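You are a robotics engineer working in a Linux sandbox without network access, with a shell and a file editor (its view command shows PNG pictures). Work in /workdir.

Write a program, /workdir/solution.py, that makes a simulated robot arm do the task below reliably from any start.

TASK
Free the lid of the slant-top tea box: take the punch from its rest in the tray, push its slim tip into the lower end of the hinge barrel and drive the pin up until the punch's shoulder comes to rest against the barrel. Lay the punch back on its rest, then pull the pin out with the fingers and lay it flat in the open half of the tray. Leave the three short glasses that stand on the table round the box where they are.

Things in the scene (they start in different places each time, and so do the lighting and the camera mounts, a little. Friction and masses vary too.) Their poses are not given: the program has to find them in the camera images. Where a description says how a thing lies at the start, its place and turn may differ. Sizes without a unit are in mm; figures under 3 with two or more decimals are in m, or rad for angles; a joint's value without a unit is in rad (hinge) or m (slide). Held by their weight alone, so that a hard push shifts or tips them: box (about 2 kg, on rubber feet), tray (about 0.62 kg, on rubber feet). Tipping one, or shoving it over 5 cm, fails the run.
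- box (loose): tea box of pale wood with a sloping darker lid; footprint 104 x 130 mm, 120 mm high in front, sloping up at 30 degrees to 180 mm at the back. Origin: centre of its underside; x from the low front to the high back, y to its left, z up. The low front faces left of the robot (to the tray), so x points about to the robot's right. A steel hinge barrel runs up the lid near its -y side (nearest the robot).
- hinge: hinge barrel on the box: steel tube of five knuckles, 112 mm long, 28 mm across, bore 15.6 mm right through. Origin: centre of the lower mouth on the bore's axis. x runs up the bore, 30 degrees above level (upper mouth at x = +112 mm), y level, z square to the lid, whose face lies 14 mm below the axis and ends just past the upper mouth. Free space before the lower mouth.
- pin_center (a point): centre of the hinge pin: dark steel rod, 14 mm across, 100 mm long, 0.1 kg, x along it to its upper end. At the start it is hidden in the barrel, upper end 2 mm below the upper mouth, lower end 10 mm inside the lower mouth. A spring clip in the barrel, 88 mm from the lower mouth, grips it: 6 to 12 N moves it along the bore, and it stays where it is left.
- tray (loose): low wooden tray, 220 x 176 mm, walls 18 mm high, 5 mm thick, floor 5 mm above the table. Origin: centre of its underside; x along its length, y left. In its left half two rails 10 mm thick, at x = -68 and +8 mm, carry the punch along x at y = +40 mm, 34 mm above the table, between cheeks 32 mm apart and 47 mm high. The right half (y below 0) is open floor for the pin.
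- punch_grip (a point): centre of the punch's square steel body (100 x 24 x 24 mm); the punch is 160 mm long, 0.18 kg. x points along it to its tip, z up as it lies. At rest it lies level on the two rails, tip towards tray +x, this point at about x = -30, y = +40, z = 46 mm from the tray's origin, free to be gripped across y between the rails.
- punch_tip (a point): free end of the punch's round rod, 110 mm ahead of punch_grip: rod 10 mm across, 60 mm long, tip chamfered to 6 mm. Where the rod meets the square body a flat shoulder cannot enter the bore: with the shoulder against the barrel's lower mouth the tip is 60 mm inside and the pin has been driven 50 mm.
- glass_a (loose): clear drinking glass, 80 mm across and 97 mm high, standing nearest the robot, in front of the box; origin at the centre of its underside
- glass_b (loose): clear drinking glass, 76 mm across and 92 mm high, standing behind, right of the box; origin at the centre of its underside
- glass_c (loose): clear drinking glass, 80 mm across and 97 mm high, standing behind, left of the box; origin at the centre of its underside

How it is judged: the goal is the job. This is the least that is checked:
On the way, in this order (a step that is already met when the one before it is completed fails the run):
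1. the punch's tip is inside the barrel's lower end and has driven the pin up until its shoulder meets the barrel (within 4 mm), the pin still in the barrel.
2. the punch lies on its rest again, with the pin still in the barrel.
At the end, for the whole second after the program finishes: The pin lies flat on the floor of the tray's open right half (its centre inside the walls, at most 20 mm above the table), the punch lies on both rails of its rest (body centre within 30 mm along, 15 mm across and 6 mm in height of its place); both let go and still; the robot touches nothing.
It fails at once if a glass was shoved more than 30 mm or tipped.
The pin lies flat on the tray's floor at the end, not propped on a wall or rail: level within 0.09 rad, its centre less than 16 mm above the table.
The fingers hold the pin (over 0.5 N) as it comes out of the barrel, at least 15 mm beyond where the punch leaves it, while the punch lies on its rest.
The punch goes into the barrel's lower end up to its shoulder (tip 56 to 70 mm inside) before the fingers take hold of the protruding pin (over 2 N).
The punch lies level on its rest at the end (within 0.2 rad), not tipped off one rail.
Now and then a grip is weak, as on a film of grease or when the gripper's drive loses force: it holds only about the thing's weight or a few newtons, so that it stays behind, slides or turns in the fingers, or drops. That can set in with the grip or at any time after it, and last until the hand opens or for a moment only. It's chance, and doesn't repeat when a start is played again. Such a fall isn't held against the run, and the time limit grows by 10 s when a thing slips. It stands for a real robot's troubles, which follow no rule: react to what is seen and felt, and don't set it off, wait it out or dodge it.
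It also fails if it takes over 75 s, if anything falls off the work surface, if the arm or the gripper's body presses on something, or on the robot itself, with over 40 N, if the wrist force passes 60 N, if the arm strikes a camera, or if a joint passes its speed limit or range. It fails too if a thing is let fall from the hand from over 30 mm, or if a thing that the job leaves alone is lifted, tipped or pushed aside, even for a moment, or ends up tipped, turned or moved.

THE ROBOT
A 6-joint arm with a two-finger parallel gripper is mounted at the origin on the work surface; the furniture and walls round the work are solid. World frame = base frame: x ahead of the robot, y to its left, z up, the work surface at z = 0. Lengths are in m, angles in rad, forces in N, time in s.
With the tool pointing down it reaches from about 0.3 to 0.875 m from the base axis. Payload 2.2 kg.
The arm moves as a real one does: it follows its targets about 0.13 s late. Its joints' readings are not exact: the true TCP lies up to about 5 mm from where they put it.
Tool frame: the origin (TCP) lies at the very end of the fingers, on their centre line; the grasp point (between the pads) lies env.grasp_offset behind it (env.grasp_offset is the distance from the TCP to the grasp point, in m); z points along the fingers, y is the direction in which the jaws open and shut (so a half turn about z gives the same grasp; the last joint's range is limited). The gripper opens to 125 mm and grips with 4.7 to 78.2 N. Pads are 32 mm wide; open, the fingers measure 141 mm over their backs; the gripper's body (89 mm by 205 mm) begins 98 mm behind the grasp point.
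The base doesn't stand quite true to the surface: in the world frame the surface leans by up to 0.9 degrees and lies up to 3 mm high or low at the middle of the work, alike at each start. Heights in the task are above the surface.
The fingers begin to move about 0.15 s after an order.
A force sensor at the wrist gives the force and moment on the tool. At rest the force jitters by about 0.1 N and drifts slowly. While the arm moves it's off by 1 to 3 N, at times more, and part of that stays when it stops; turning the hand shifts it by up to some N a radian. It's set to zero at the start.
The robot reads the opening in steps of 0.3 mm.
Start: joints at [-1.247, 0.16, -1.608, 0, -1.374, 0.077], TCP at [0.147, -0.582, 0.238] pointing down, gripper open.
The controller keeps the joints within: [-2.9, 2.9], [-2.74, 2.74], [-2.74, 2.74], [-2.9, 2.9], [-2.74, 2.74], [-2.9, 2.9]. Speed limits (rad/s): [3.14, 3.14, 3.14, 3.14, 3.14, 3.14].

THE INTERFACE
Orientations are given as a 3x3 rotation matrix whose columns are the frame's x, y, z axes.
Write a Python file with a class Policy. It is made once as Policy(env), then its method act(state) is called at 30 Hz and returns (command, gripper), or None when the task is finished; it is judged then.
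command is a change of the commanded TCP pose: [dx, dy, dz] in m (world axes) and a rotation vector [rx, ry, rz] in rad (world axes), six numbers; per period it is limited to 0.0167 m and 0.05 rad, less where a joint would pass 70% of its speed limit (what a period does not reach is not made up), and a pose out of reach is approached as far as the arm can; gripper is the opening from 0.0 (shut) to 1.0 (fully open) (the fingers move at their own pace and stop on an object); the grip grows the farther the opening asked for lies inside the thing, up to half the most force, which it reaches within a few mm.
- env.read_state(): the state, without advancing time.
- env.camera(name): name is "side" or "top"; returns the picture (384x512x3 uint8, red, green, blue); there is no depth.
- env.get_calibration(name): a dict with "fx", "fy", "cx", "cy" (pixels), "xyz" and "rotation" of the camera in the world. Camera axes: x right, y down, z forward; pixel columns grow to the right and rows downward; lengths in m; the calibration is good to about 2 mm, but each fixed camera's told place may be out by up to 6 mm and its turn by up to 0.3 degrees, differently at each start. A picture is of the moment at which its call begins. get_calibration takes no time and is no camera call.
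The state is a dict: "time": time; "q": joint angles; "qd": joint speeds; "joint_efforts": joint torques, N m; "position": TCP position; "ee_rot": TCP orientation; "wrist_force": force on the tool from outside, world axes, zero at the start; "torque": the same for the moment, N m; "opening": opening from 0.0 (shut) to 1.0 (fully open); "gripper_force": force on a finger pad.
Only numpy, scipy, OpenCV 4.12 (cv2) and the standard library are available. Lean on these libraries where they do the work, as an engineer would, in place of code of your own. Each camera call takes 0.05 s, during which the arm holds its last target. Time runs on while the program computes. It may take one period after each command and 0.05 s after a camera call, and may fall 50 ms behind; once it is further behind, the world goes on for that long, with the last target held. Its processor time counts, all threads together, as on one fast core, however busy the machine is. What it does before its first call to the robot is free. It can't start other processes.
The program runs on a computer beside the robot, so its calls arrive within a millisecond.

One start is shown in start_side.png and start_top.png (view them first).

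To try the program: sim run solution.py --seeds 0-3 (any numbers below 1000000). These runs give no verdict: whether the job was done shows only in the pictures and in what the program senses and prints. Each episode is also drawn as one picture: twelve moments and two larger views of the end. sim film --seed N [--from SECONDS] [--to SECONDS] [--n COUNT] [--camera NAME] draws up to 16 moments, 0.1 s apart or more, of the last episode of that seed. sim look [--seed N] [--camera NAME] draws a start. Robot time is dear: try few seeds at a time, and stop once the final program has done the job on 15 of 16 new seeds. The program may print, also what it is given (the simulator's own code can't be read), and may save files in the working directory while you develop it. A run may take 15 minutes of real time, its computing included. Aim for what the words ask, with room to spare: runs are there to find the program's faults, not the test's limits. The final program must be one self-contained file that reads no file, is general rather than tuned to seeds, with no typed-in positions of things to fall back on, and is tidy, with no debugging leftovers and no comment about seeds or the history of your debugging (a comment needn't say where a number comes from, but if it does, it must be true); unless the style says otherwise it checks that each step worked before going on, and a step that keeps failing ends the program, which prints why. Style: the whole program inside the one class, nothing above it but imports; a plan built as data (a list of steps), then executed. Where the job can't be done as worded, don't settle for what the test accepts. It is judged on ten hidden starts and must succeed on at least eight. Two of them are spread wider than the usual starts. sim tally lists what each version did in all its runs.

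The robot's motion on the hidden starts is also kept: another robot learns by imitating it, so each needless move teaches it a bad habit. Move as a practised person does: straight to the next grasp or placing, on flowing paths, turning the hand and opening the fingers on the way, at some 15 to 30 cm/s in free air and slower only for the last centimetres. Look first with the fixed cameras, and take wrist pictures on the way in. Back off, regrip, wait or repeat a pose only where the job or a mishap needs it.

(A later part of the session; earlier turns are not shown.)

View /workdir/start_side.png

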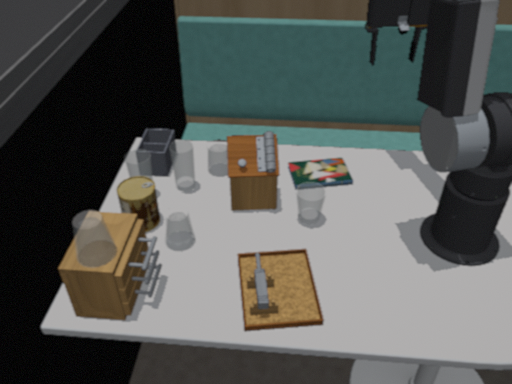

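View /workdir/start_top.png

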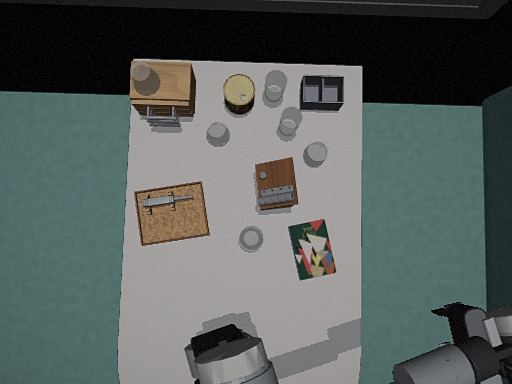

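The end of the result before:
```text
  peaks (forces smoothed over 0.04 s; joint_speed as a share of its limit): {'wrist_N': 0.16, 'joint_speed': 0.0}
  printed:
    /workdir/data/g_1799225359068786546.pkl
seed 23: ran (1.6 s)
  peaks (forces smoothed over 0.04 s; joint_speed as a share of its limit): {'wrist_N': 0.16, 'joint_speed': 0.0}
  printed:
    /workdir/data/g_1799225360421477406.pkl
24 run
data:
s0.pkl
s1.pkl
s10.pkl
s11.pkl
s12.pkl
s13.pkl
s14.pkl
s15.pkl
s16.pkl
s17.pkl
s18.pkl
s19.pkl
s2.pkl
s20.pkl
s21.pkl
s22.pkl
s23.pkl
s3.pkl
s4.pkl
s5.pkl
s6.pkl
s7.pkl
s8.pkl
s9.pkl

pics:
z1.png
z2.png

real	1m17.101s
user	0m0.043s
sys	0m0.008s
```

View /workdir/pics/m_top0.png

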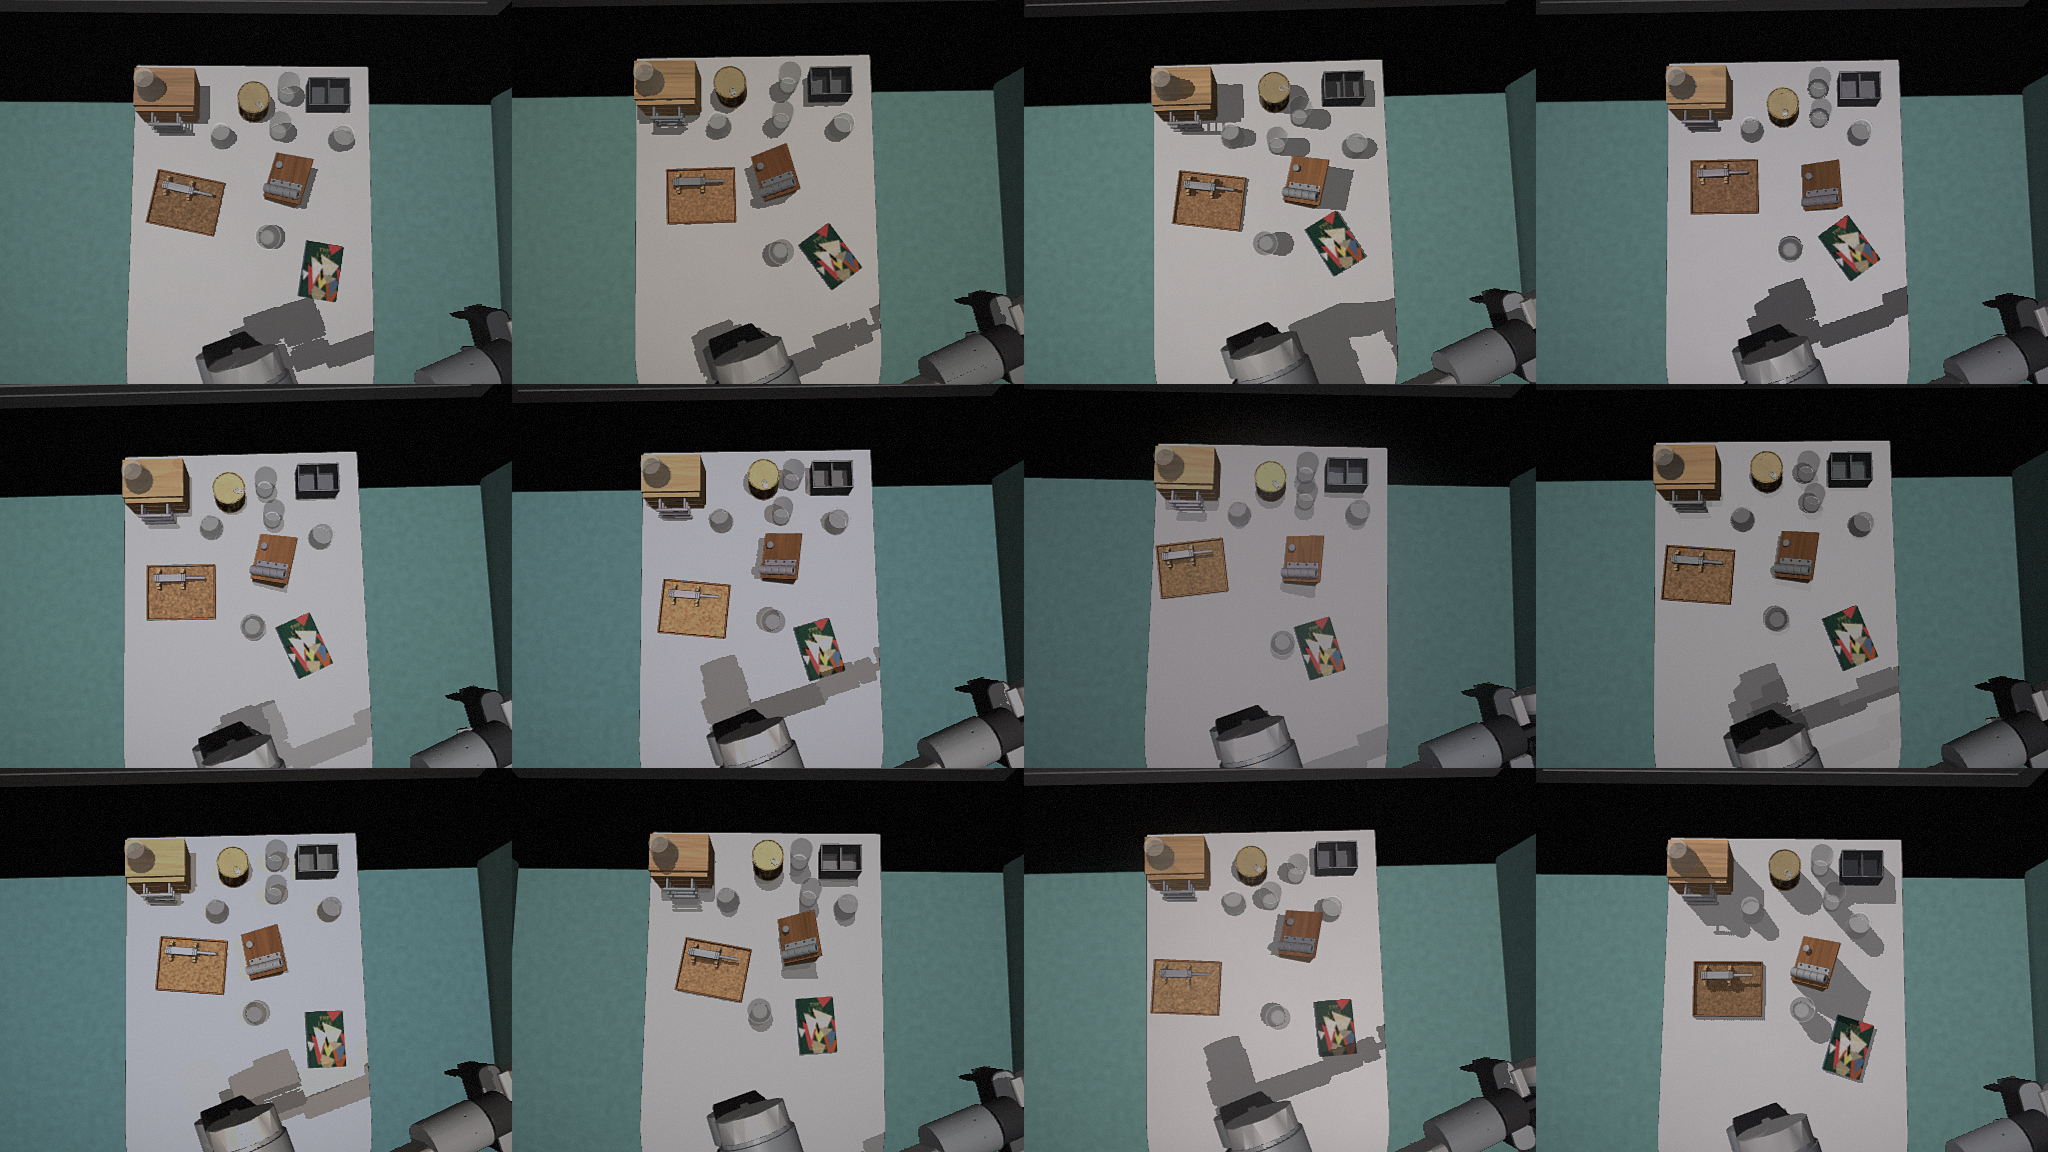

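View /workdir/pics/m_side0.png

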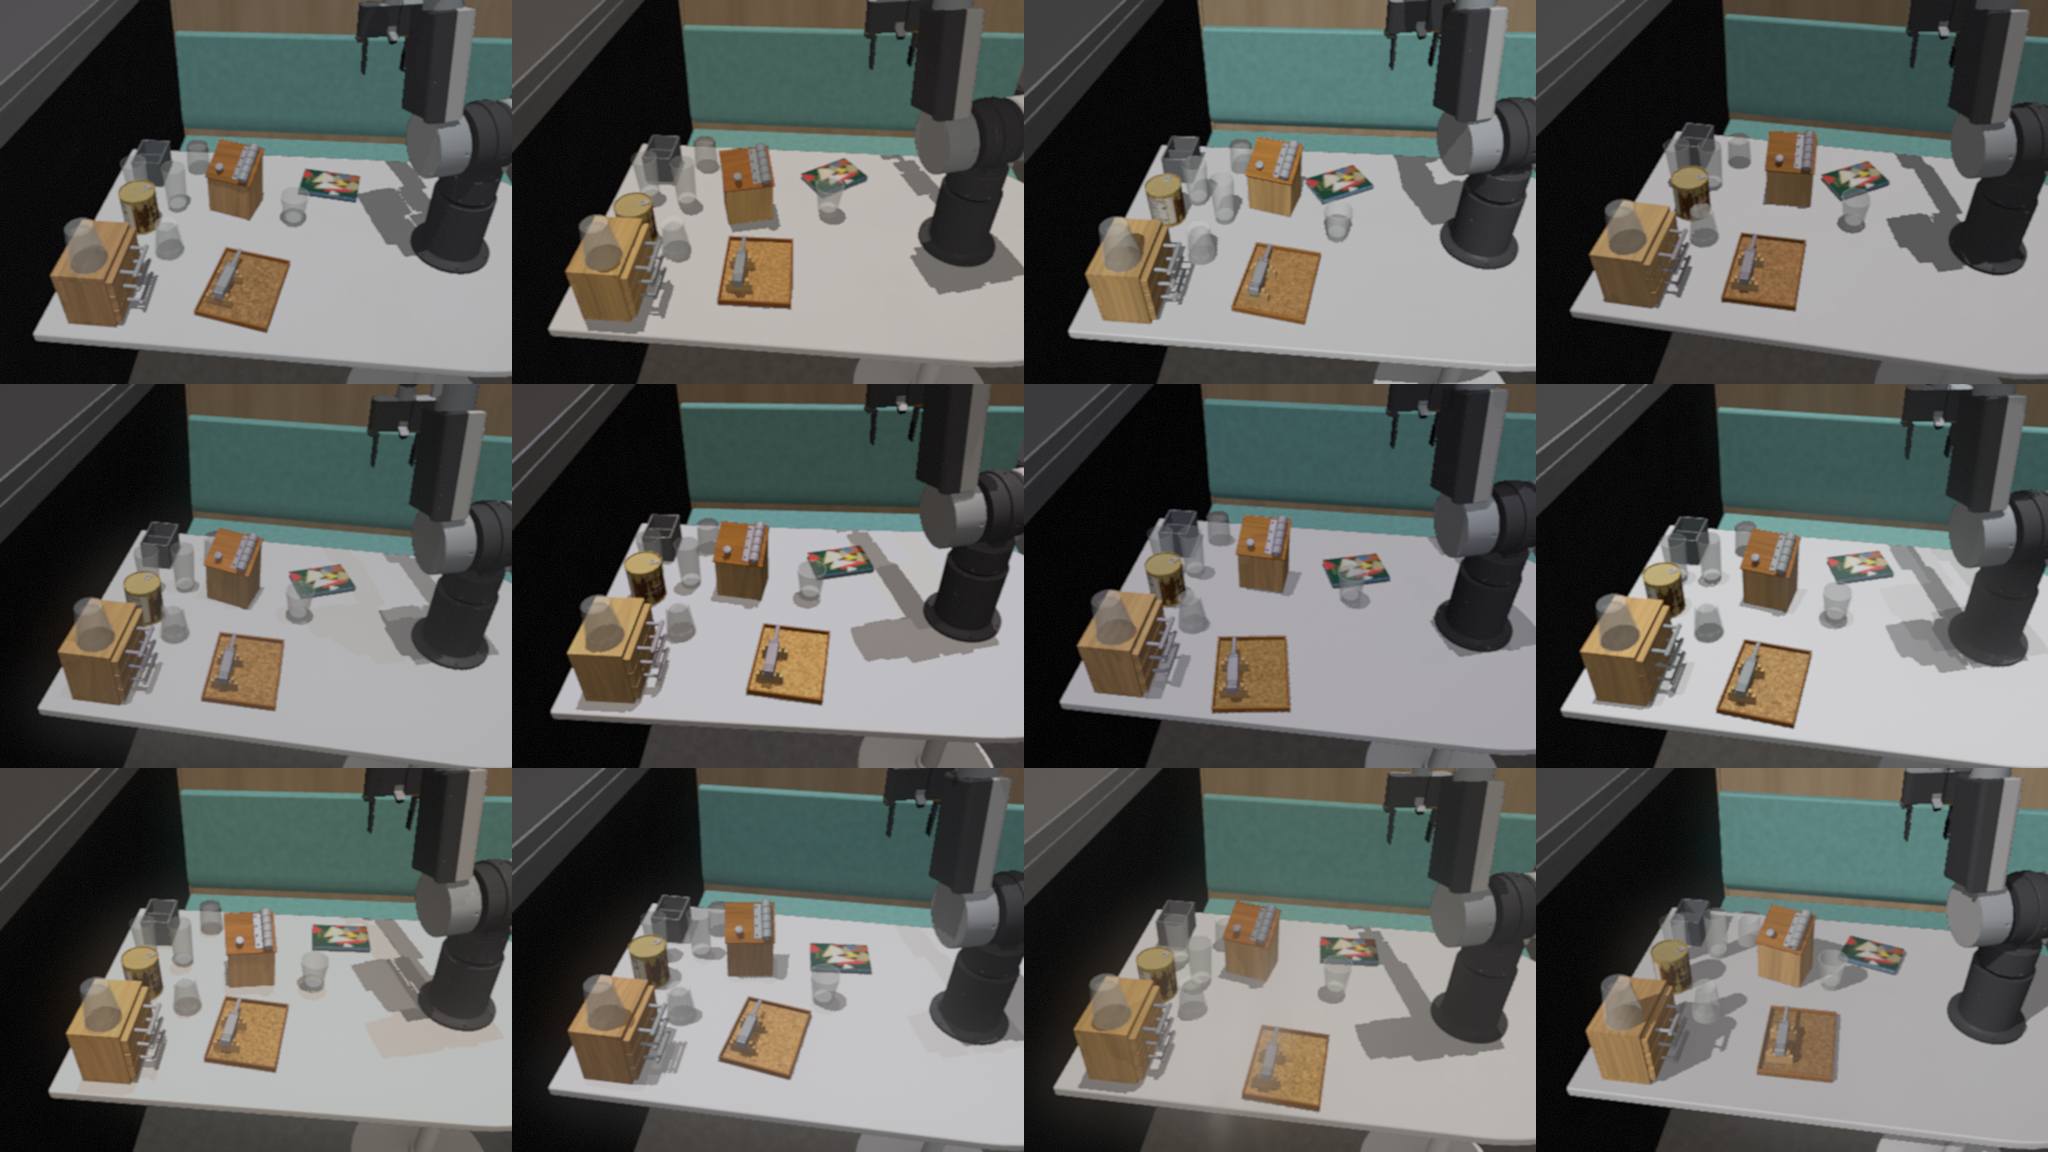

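```bash
cd /workdir; cat > dev/common.py <<'E'
import pickle,cv2,numpy as np
def load(s): return pickle.load(open('/workdir/data/s%d.pkl'%s,'rb'))
def proj(c,P):
    p=(np.asarray(P)-c['xyz'])@c['rotation']
    return np.stack([c['fx']*p[...,0]/p[...,2]+c['cx'],c['fy']*p[...,1]/p[...,2]+c['cy']],-1)
def back(c,uv,z):
    uv=np.asarray(uv,float)
    d=np.stack([(uv[...,0]-c['cx'])/c['fx'],(uv[...,1]-c['cy'])/c['fy'],np.ones(uv.shape[:-1])],-1)@c['rotation'].T
    return c['xyz']+d*((z-c['xyz'][2])/d[...,2])[...,None]
def blobs(d):
    im=d['top'][0]; hsv=cv2.cvtColor(cv2.GaussianBlur(im,(0,0),1),cv2.COLOR_RGB2HSV)
    m=((hsv[...,0]<25)&(hsv[...,1]>70)&(hsv[...,2]>30)).astype(np.uint8)
    m=cv2.morphologyEx(m,cv2.MORPH_CLOSE,np.ones((5,5)))
    n,l,st,ce=cv2.connectedComponentsWithStats(m)
    out=[]
    for i in range(1,n):
        if st[i,4]>600:
            p=back(d['top_cal'],ce[i],0.08)
            if p[0]<0.75: out.append((st[i,4],ce[i]))
    out.sort(key=lambda a:-a[0])
    return back(d['top_cal'],out[0][1],0.01),back(d['top_cal'],out[1][1],0.15)
E
python3 - <<'E'
import sys;sys.path.insert(0,'dev')
from common import *
rows=[];rows2=[]
for s in (0,1,2,6,10,11):
    d=load(s);t,b=blobs(d);print(t,b)
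    r=[]
    for n in ('top','side'):
        im=np.mean(d[n],0).astype(np.uint8)[:,:,::-1]
        u,v=proj(d[n+'_cal'],b-[0,0,0.04]).astype(int)
        r.append(cv2.resize(im[v-45:v+45,u-40:u+40],None,fx=8,fy=8,interpolation=cv2.INTER_NEAREST))
    rows.append(np.vstack(r))
cv2.imwrite('pics/z1.png',np.hstack(rows[:3]));cv2.imwrite('pics/z2.png',np.hstack(rows[3:]))
d=load(0)
for n in('top','side'): print(np.std(np.array(d[n],float),0,ddof=1)[250:280,180:200].mean())
E
```

View /workdir/pics/z1.png

View /workdir/pics/z2.png

```text
[0.52408023 0.19225023 0.01      ] [ 0.59359589 -0.13152383  0.15      ]
[0.51588375 0.16260277 0.01      ] [ 0.58136057 -0.06934382  0.15      ]
[0.52131942 0.18522121 0.01      ] [ 0.57101821 -0.12716857  0.15      ]
[0.55625212 0.23033351 0.01      ] [ 0.59205767 -0.12657906  0.15      ]
[0.45963218 0.2384403  0.01      ] [ 0.61389995 -0.13157128  0.15      ]
[0.46603728 0.15861113 0.01      ] [ 0.54803189 -0.11586789  0.15      ]
1.6014949242569683
0.40736927901381914
```

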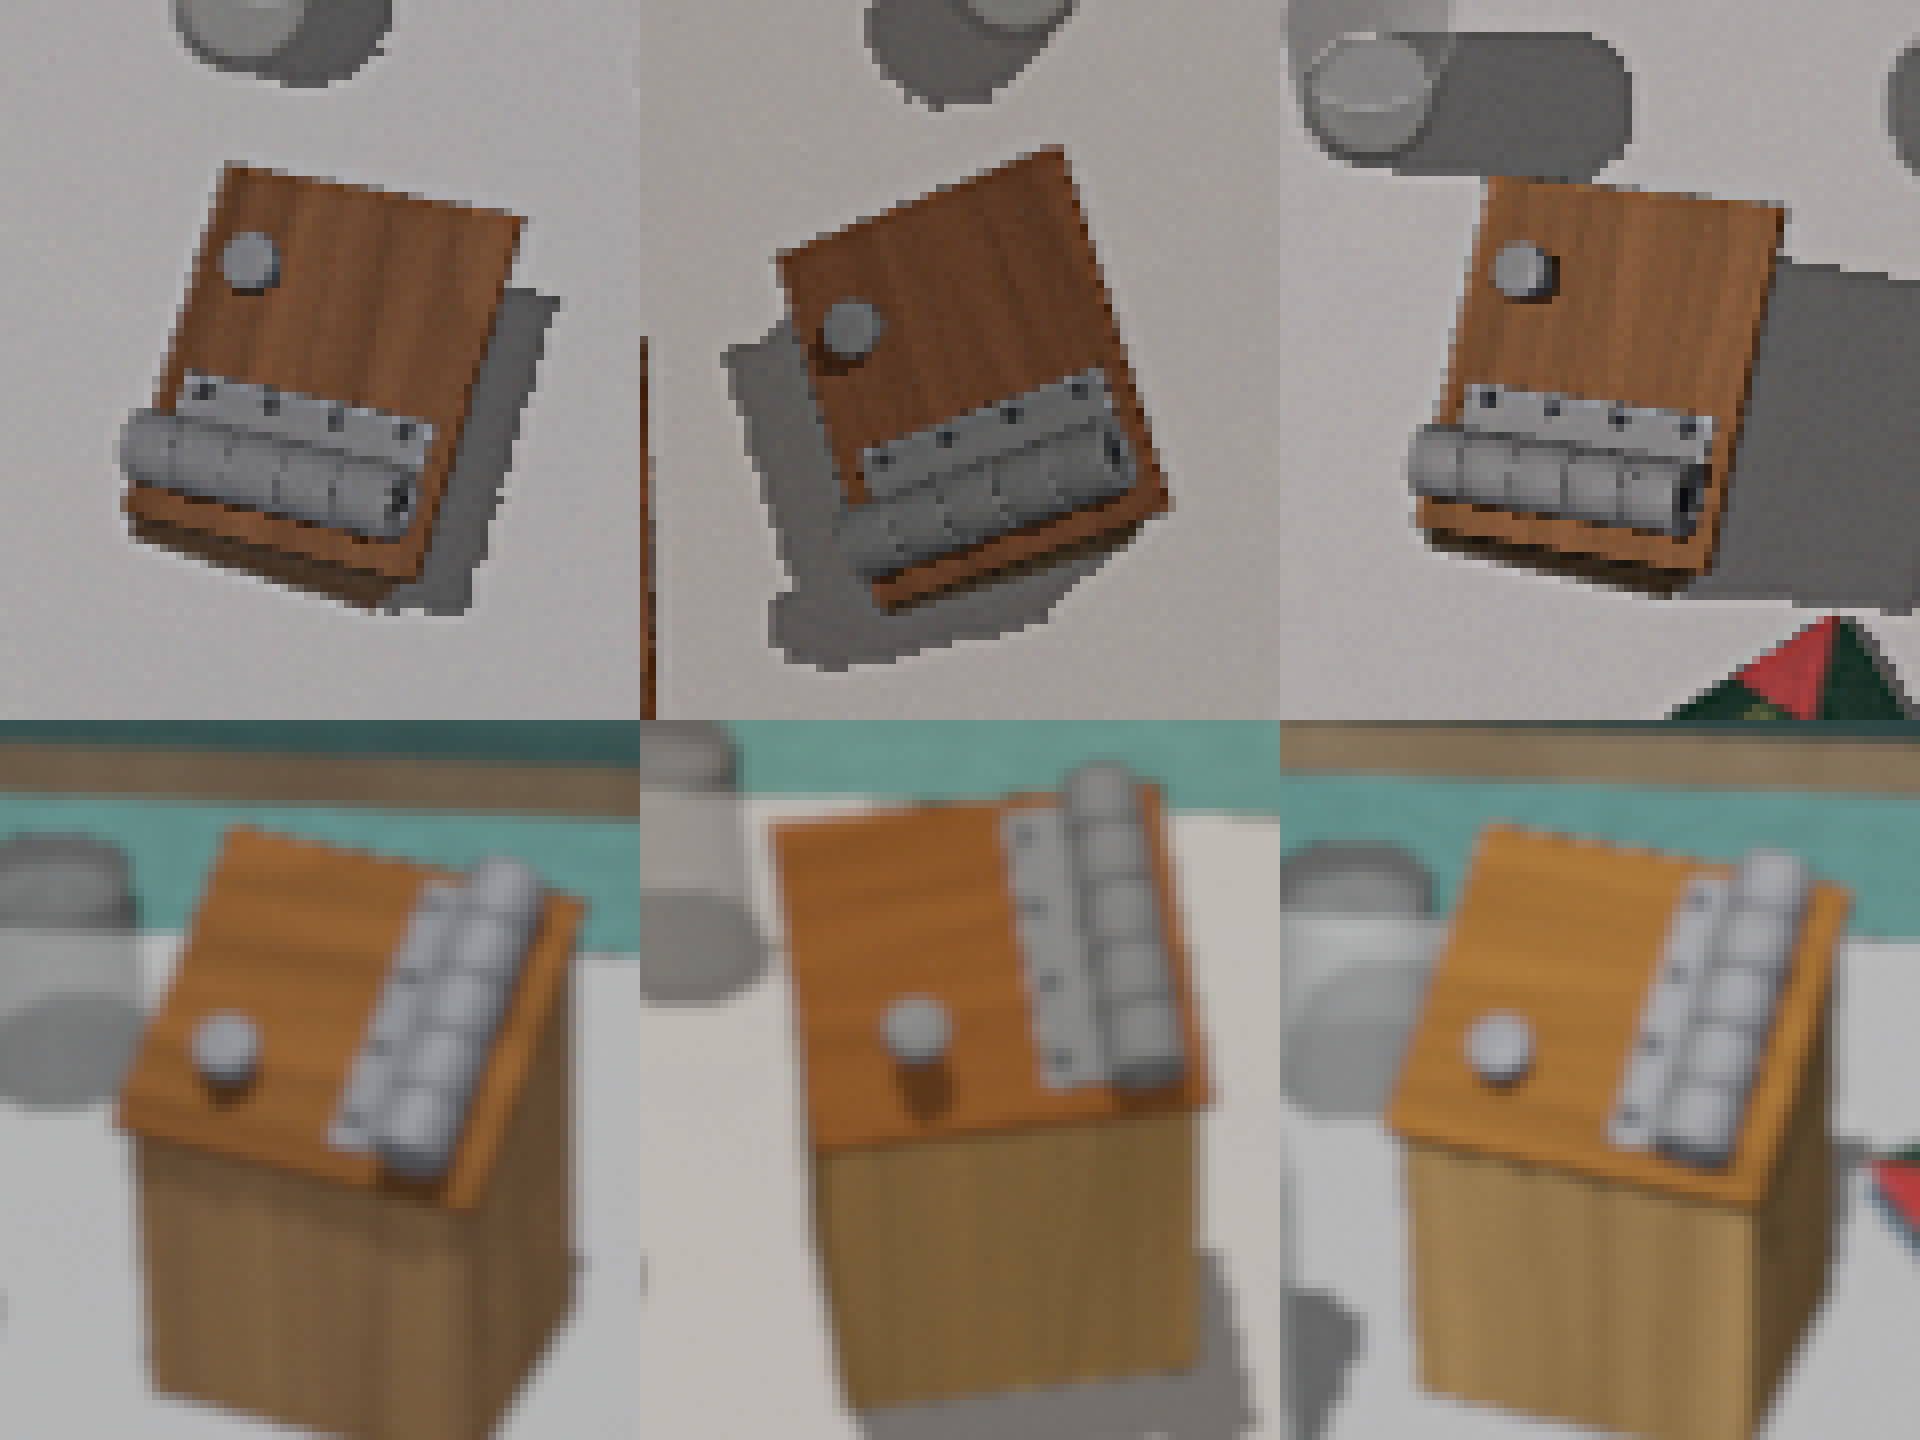

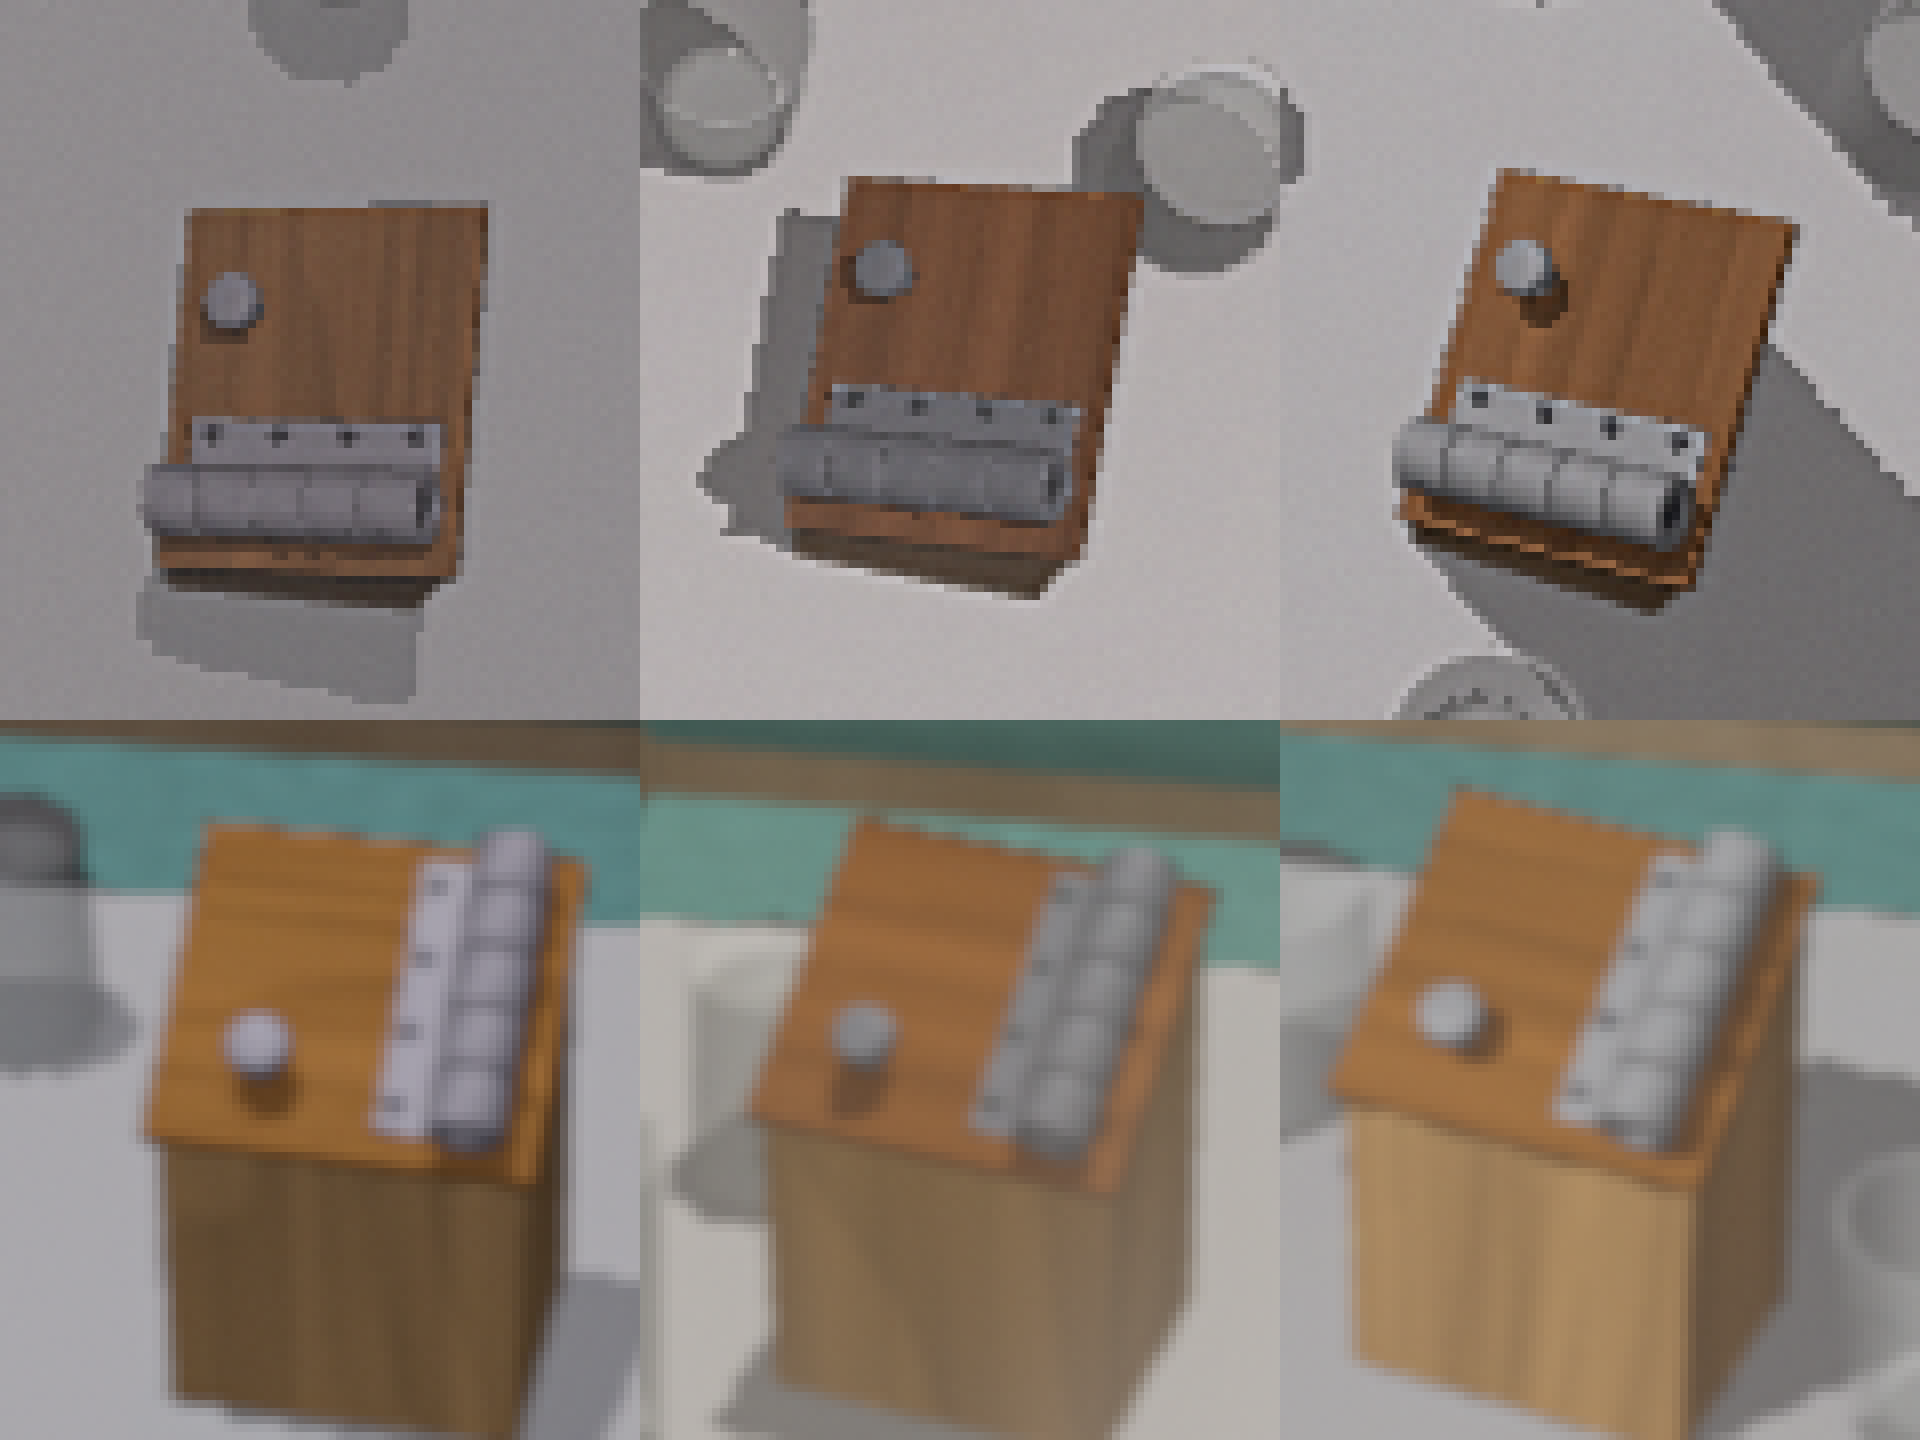

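```bash
cd /workdir; cat > dev/fit.py <<'E'
import sys;sys.path.insert(0,'/workdir/dev')
from common import *
from scipy.spatial.transform import Rotation as Rot
from scipy.optimize import least_squares
from scipy.ndimage import map_coordinates
def rv(v): return cv2.Rodrigues(np.asarray(v,float))[0]
def cuboid(x,y,z): return np.array([[a,b,c] for a in x for b in y for c in z],float)
def rod(x,r,n=24):
    a=np.arange(n)*2*np.pi/n
    return np.array([[u,r*np.cos(t),r*np.sin(t)] for u in x for t in a])
SL=rv([0,-np.pi/6,0])
G0=dict(hx=-.059,hy=-.040,hz=.132,l0=0.0,l1=.120,ly0=-.067,ly1=.067,lt=.006,f0=.008,f1=.108,fy=.034,kx=.025,ky=.035,kz=.0,kr=.011,bx=.052,by=.065,b0=.002,br=.014,tx=.11,ty=.088,th=.018,t0=.002)
def box_parts(g):
    H=np.array([g['hx'],g['hy'],g['hz']])
    f=lambda P:P@SL.T+H
    body=np.array([[sx*g['bx'],sy*g['by'],z] for sx in(-1,1) for sy in(-1,1) for z in(g['b0'],.143+sx*.03)])
    lid=f(cuboid([g['l0'],g['l1']],[g['ly0']-g['hy'],g['ly1']-g['hy']],[-.014,-.014-g['lt']]))
    leaf=f(cuboid([g['f0'],g['f1']],[0,g['fy']],[-.014,-.012]))
    i=np.arange(150)+.5;ph=np.arccos(1-2*i/150);th=np.pi*(1+5**.5)*i
    knob=f(g['kr']*np.c_[np.cos(th)*np.sin(ph),np.sin(th)*np.sin(ph),np.cos(ph)]+[g['kx'],g['ky']-g['hy'],g['kz']])
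    return [(body,1),(lid,1),(leaf,0),(knob,0),(f(rod([0,.112],g['br'])),0)]
def tray_parts(g): return [(cuboid([-g['tx'],g['tx']],[-g['ty'],g['ty']],[g['t0'],g['th']]),1)]
def punch_parts(g): return [(cuboid([-.05,.05],[-.012,.012],[-.012,.012]),0),(rod([.05,.108],.005),0)]
def warmth(im):
    im=im.astype(np.float32)
    px=im[100:300,150:350].reshape(-1,3)
    s=np.ptp(px,axis=1)/(px.max(1)+1); ok=(s<.15)&(px.max(1)>90)
    w=np.median(px[ok],0); im=im*(w.mean()/w)
    return np.maximum(im[...,0]-im[...,2],-3)
def samples(parts,cal,step=1.5,gap=2.0):
    # parts in world; returns (part, i, j, t), normal (wood->other)
    hulls=[];S=[]
    for k,(V,wood) in enumerate(parts):
        uv=proj(cal,V); h=cv2.convexHull(uv.astype(np.float32),returnPoints=False)[:,0]; hulls.append(uv[h])
        a,b=uv[h],uv[np.roll(h,-1)];L=np.linalg.norm(b-a,axis=1);c=np.r_[0,np.cumsum(L)]
        s=np.arange(step/2,c[-1],step);e=np.searchsorted(c,s)-1;t=(s-c[e])/L[e]
        n=((b-a)/L[:,None])[e][:,::-1]*[1,-1]
        S.append((np.full(len(s),k),h[e],np.roll(h,-1)[e],t,a[e]+t[:,None]*(b-a)[e],n*(1 if wood else -1)))
    k,i,j,t,uv,n=[np.concatenate(x) for x in zip(*S)]
    def lab(p):
        o=np.zeros(len(p),bool)
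        for H,(V,wood) in zip(hulls,parts):
            e=np.roll(H,-1,0)-H
            ins=((e[:,0]*(p[:,None,1]-H[:,1])-e[:,1]*(p[:,None,0]-H[:,0]))>=0).all(1)
            o[ins]=wood
        return o
    ok=lab(uv-.1*n)&~lab(uv+.1*n)&lab(uv-gap*n)&~lab(uv+gap*n)
    off=np.r_[0,np.cumsum([len(V) for V,_ in parts])]
    return (off[k]+i)[ok],(off[k]+j)[ok],t[ok],uv[ok],n[ok]
def search(W,uv,n,r):
    s=np.arange(-r-.75,r+.76,.25)
    p=uv[:,None]+s[:,None]*n[:,None]
    f=cv2.remap(W,p[...,0].astype(np.float32),p[...,1].astype(np.float32),cv2.INTER_CUBIC)
    g=f[:,:-4]-f[:,4:];s=s[2:-2]
    m=np.argmax(g[:,1:-1],1)+1;a=np.arange(len(m))
    g0,g1,g2=g[a,m-1],g[a,m],g[a,m+1]
    ok=(g1>=g0)&(g1>=g2)&(g1>3)
    d=s[m]+.25*np.clip(.5*(g0-g2)/np.minimum(g0-2*g1+g2,-1e-6),-1,1)
    return d,ok,g1
def world(x,g,plane):
    Rp=rv([plane[1],-plane[0],0]);o=np.array([.55,0.05,plane[2]])
    def place(parts,R,p): return [((V@R.T+p-[.55,.05,0])@Rp.T+o,w) for V,w in parts]
    Rb=rv([0,0,x[2]]);Rt=rv([0,0,x[5]]);pt=np.r_[x[3:5],0]
    return place(box_parts(g),Rb,np.r_[x[:2],0])+place(tray_parts(g),Rt,pt)+place(punch_parts(g),Rt@rv([0,0,x[8]]),pt+Rt@[-.03+x[6],.04+x[7],.046])
def cam(c,e): return dict(c,xyz=c['xyz']+e[:3],rotation=rv(e[3:])@c['rotation'])
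SIG=np.r_[1,1,9,1,1,9,.005,.003,.05,[.003]*3,[.0025]*3,[.003]*3,[.0025]*3]
def prep(d):
    d['W']={n:cv2.GaussianBlur(warmth(d[n][0]),(0,0),.7 if n=='top' else .4) for n in('top','side')}
def corr(d,x,g,plane,r):
    parts=world(x,g,plane);C=[]
    for k,n in enumerate(('top','side')):
        i,j,t,uv,nn=samples(parts,cam(d[n+'_cal'],x[9+6*k:15+6*k]))
        dd,ok,g1=search(d['W'][n],uv,nn,r)
        C.append((i[ok],j[ok],t[ok],(uv+dd[:,None]*nn)[ok],nn[ok]))
    return C
def resid(d,x,g,plane,C):
    V=np.vstack([v for v,_ in world(x,g,plane)]);o=[]
    for k,n in enumerate(('top','side')):
        i,j,t,uv,nn=C[k];p=proj(cam(d[n+'_cal'],x[9+6*k:15+6*k]),V)
        o.append(((p[i]+t[:,None]*(p[j]-p[i])-uv)*nn).sum(1))
    return np.concatenate(o)
def jac(f,x):
    r=f(x);return r,np.stack([(f(x+1e-5*e)-r)/1e-5 for e in np.eye(len(x))],1)
def fit(d,x,g,plane,rs=(6,6,4,4,3,2,2,1.5)):
    x=x.copy();x0=np.r_[x[:6],np.zeros(15)]
    for r in rs:
        C=corr(d,x,g,plane,r)
        e,J=jac(lambda y:resid(d,y,g,plane,C),x);dx=np.zeros(21)
        for _ in range(4):
            w=1/(1+((e+J@dx)/(r/3))**2)/1.0**2
            dx=-np.linalg.solve(J.T@(J*w[:,None])+np.diag(SIG**-2),J.T@(w*e)+(x-x0)/SIG**2)
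        x+=dx
    return x,C,e
def init(d):
    im=d['top'][0];W=d['W']['top'];m=(W>15).astype(np.uint8)
    m=cv2.morphologyEx(m,cv2.MORPH_CLOSE,np.ones((5,5)))
    t,b=blobs(d);n,l,st,ce=cv2.connectedComponentsWithStats(m);x=np.zeros(21)
    for o,p,z in((0,b,.15),(3,t,.018)):
        i=1+np.argmin(np.linalg.norm(ce[1:]-proj(d['top_cal'],p),axis=1)+1e3*(st[1:,4]<400))
        v,u=np.nonzero(l==i);P=back(d['top_cal'],np.c_[u,v],z)[:,:2]
        c,_,a=cv2.minAreaRect((P*1000).astype(np.float32));a=(np.radians(a)+np.pi/4)%(np.pi/2)-np.pi/4-np.pi/2
        x[o:o+3]=c[0]/1000,c[1]/1000,a
    return x
def draw(d,x,g,plane,C,Z=6):
    parts=world(x,g,plane);out=[]
    for k,n in enumerate(('top','side')):
        c=cam(d[n+'_cal'],x[9+6*k:15+6*k]);im=cv2.resize(d[n][0][:,:,::-1],None,fx=Z,fy=Z,interpolation=cv2.INTER_CUBIC)
        for V,_ in parts:
            cv2.polylines(im,[cv2.convexHull(np.round((proj(c,V)+.5)*Z-.5).astype(np.int32))],True,(0,255,0),1)
        for p in C[k][3]: cv2.circle(im,tuple(np.round((p+.5)*Z-.5).astype(int)),1,(0,0,255),-1)
        for q in (np.r_[x[:2],.1],np.r_[x[3:5],.02]):
            u,v=(proj(c,q)*Z).astype(int);h=50*Z
            out.append(cv2.copyMakeBorder(im,h,h,h,h,0)[v:v+2*h,u:u+2*h])
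    return np.vstack([np.hstack(out[:2]),np.hstack(out[2:])])
if __name__=='__main__':
    D=[load(s) for s in range(24)];g=dict(G0);plane=np.zeros(3);X=[]
    for d in D: prep(d);X.append(fit(d,init(d),g,plane)[0])
    keys=list(g);gs=np.array([.0003 if k in('bx','by','br','tx','ty','th') else .01 for k in keys]+[.01,.01,.003])
    v0=np.r_[[g[k] for k in keys],plane];v=v0.copy();N=len(v)
    for it,r in enumerate((4,3,3,2,2,1.5,1.5,1.5)):
        A=np.diag(gs**-2);b=(v-v0)/gs**2;E=[]
        for s,d in enumerate(D):
            X[s],C,e=fit(d,X[s],g,plane,(r,r))
            e,J=jac(lambda y:resid(d,y[:21],dict(zip(keys,y[21:])),y[-3:],C),np.r_[X[s],v]);E.append(np.median(abs(e)))
            w=1/(1+(e/(r/3))**2);H=J.T@(J*w[:,None]);gr=J.T@(w*e)
            H[:21,:21]+=np.diag(SIG**-2);gr[6:21]+=X[s][6:]/SIG[6:]**2
            K=H[21:,:21]@np.linalg.inv(H[:21,:21]);A+=H[21:,21:]-K@H[:21,21:];b+=gr[21:]-K@gr[:21]
        v-=np.linalg.solve(A,b);g=dict(zip(keys,v));plane=v[-3:]
        print(r,np.mean(E),np.max(E))
    sd=np.sqrt(np.diag(np.linalg.inv(A)))
    for k,a,s in zip(keys+['px','py','pz'],v,sd): print(k,round(a*1000,2),round(s*1000,2))
    np.set_printoptions(precision=1,suppress=True,linewidth=200)
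    print(np.array(X)*1000);print(np.mean(X,0)*1000);print(np.std(X,0)*1000)
    pickle.dump((g,plane,X),open('/workdir/data/model.pkl','wb'))
    cv2.imwrite('/workdir/pics/z1.png',np.hstack([draw(D[s],X[s],g,plane,corr(D[s],X[s],g,plane,1.5)) for s in(0,1)]))
E
time OMP_NUM_THREADS=1 python3 dev/fit.py
```

View /workdir/pics/z1.png

```text
4 0.5005630391265892 0.6410420259566912
3 0.1983247156073573 0.23872694939521943
3 0.18077218306327847 0.24981329360878465
2 0.17080610717432024 0.22975720366799873
2 0.1679244328792645 0.21919834919062609
1.5 0.16643586303364946 0.21137848612139004
1.5 0.16559538220408437 0.2097687839316154
1.5 0.16536595417202768 0.208591392636654
hx -58.79 0.43
hy -46.31 0.26
hz 145.41 0.55
l0 -5.74 0.34
l1 115.21 0.32
ly0 -67.77 0.26
ly1 67.45 0.21
lt 7.41 0.75
f0 3.98 0.32
f1 109.09 0.4
fy 34.75 0.2
kx 25.18 0.28
ky 29.69 0.26
kz 1.47 0.45
kr 11.65 0.11
bx 50.98 0.2
by 62.79 0.11
b0 5.38 0.61
br 13.99 0.16
tx 109.93 0.12
ty 87.22 0.09
th 17.46 0.25
t0 2.4 0.44
px 6.03 1.22
py 0.25 1.82
pz -5.71 1.18
[[  586.   -132.7 -1861.1   525.7   188.7 -1769.9     3.8    -0.9   -15.3    -1.1    -2.6    -2.8    -2.9     0.9     1.5     1.1     2.6     7.4    -2.1    -2.     -0.8]
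 [  574.5   -82.7 -1307.3   523.4   152.9 -1556.2    -0.6     1.6    -1.5     1.7    -4.3    -1.8    -5.2    -0.6    -1.7    -1.7     4.3     1.1     0.6    -1.2     0.3]
 [  564.6  -129.  -1818.1   526.    182.3 -1711.1     0.1     0.9     2.5     0.5    -2.3    -3.6    -3.1    -0.1     1.3    -0.5     2.3     6.     -2.9     0.8    -1.8]
 [  547.3  -136.6 -1522.9   563.9   173.1 -1564.5     0.      0.     17.8     0.6    -1.1    -1.3    -0.8    -0.     -2.3    -0.6     1.1     0.      1.7     1.6     1.8]
 [  603.6  -115.7 -1821.9   525.7   178.7 -1582.      0.5     1.8    -4.8     1.6    -3.1    -0.7    -3.9    -1.4     2.6    -1.6     3.1     3.5    -1.     -1.2    -3.9]
 [  595.    -94.9 -1693.9   449.    188.1 -1678.1     0.5     2.3    12.6    -0.2    -3.1     1.9    -2.6     0.6     3.      0.2     3.1     3.5     0.6     0.5    -3. ]
 [  579.2  -124.9 -1643.8   562.2   233.8 -1431.4    -2.9     1.7     9.6    -0.1    -0.5    -2.9    -0.6    -0.4    -1.3     0.2     0.5    -0.2    -0.3     1.6     1.4]
 [  586.2   -87.3 -1728.3   546.5   224.7 -1656.6    -1.     -0.      0.7     0.3    -2.6    -1.1    -2.1     0.6     0.7    -0.3     2.6     3.4     0.6    -0.1    -0.9]
 [  561.8   -85.2 -1400.3   544.4   145.2 -1669.4    -1.5    -0.8    -7.5     0.2    -2.6    -3.2    -3.2     0.5    -0.5    -0.1     2.6    -1.      3.4    -0.1     0.3]
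 [  606.5  -127.9 -1402.6   520.9   144.9 -1742.8    -2.9     1.5    10.6    -0.6    -2.1    -3.4    -2.6     1.      2.8     0.6     2.1     5.2    -3.6    -3.6    -2.6]
 [  607.6  -129.5 -1782.9   464.3   238.7 -1634.9     1.8     0.8    14.2     0.1     0.     -4.6    -1.8    -0.6     1.9    -0.1    -0.      0.2    -1.2    -2.     -1.9]
 [  550.7  -114.7 -1857.    480.5   158.6 -1564.7     2.3    -1.     10.      4.     -0.8    -3.     -2.3    -3.8     1.     -4.      0.8    -3.6     0.2     0.8    -3.9]
 [  557.7   -82.4 -1758.6   546.4   234.5 -1552.8    -2.1    -0.6    -3.3     0.6    -3.5     0.7    -3.1     1.2     2.6    -0.7     3.5     3.7     1.6    -1.2    -3.2]
 [  600.1   -91.  -1709.6   488.5   222.5 -1445.8    -2.5     0.2    -5.     -1.9    -3.     -2.4    -3.7     2.4     2.4     1.9     3.      1.6     1.     -1.3    -1.2]
 [  601.9  -123.7 -1358.7   483.5   217.4 -1743.5     1.9     1.9    -0.5     1.6    -4.7    -2.3    -3.9    -2.1    -0.4    -1.6     4.7     4.1     0.5     1.     -1. ]
 [  586.4   -90.5 -1840.5   455.1   228.1 -1433.8     1.2     1.5    14.5    -0.5    -2.5    -2.5    -2.7     0.5     0.2     0.5     2.5     3.6     0.4    -0.2     0. ]
 [  584.   -127.5 -1451.    530.    194.6 -1477.5     0.7     0.8     7.9     1.7    -1.2    -2.1    -1.5    -0.9     0.6    -1.7     1.2     0.2     1.6     0.4    -1.9]
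 [  593.9  -140.1 -1645.3   460.8   157.3 -1529.7    -2.6     2.7   -16.3     0.6    -4.1    -1.5    -4.      0.1     2.1    -0.6     4.1     0.2     2.9     0.6    -2.6]
 [  569.    -96.7 -1819.4   496.4   212.  -1476.7     4.      2.6   -21.3    -0.4    -3.3     0.6    -3.2     0.5     1.4     0.4     3.3     4.5    -0.2    -0.2    -1.3]
 [  575.1   -82.3 -1830.1   503.5   217.6 -1594.7     0.2     0.9     4.      0.7    -4.     -0.3    -4.2    -0.7     0.7    -0.8     4.      3.1     0.4     1.1    -1.4]
 [  563.7  -123.7 -1552.9   562.6   141.7 -1659.9    -0.8    -1.1     8.3     1.8    -1.3    -3.6    -1.4    -2.5    -0.7    -1.7     1.3     1.4     0.4     2.     -0.6]
 [  593.   -107.3 -1813.1   523.9   240.6 -1501.5     4.4    -1.4     9.9    -2.1    -3.8    -4.5    -4.9     3.3     1.8     2.1     3.8     4.6     0.1    -2.3    -0.4]
 [  563.4  -138.  -1479.9   506.8   222.5 -1751.1     0.7    -0.6    11.1     0.5    -1.     -4.4    -2.9     1.4     1.     -0.5     1.      0.7     0.     -0.8    -1.4]
 [  587.8  -108.2 -1803.6   579.5   188.4 -1631.7    -2.4     0.5    -5.2     0.1    -1.4    -3.2    -3.1     1.5     3.4    -0.1     1.4     2.1    -0.4    -1.1    -3.5]]
[  580.8  -111.4 -1662.6   515.4   195.3 -1598.3     0.1     0.6     2.2     0.4    -2.5    -2.2    -2.9     0.1     1.     -0.4     2.5     2.3     0.2    -0.3    -1.4]
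[ 17.5  19.8 176.8  36.2  32.4 103.4   2.1   1.2  10.3   1.3   1.3   1.7   1.1   1.5   1.5   1.3   1.3   2.5   1.6   1.4   1.5]

real	0m24.331s
user	0m23.637s
sys	0m0.686s
```

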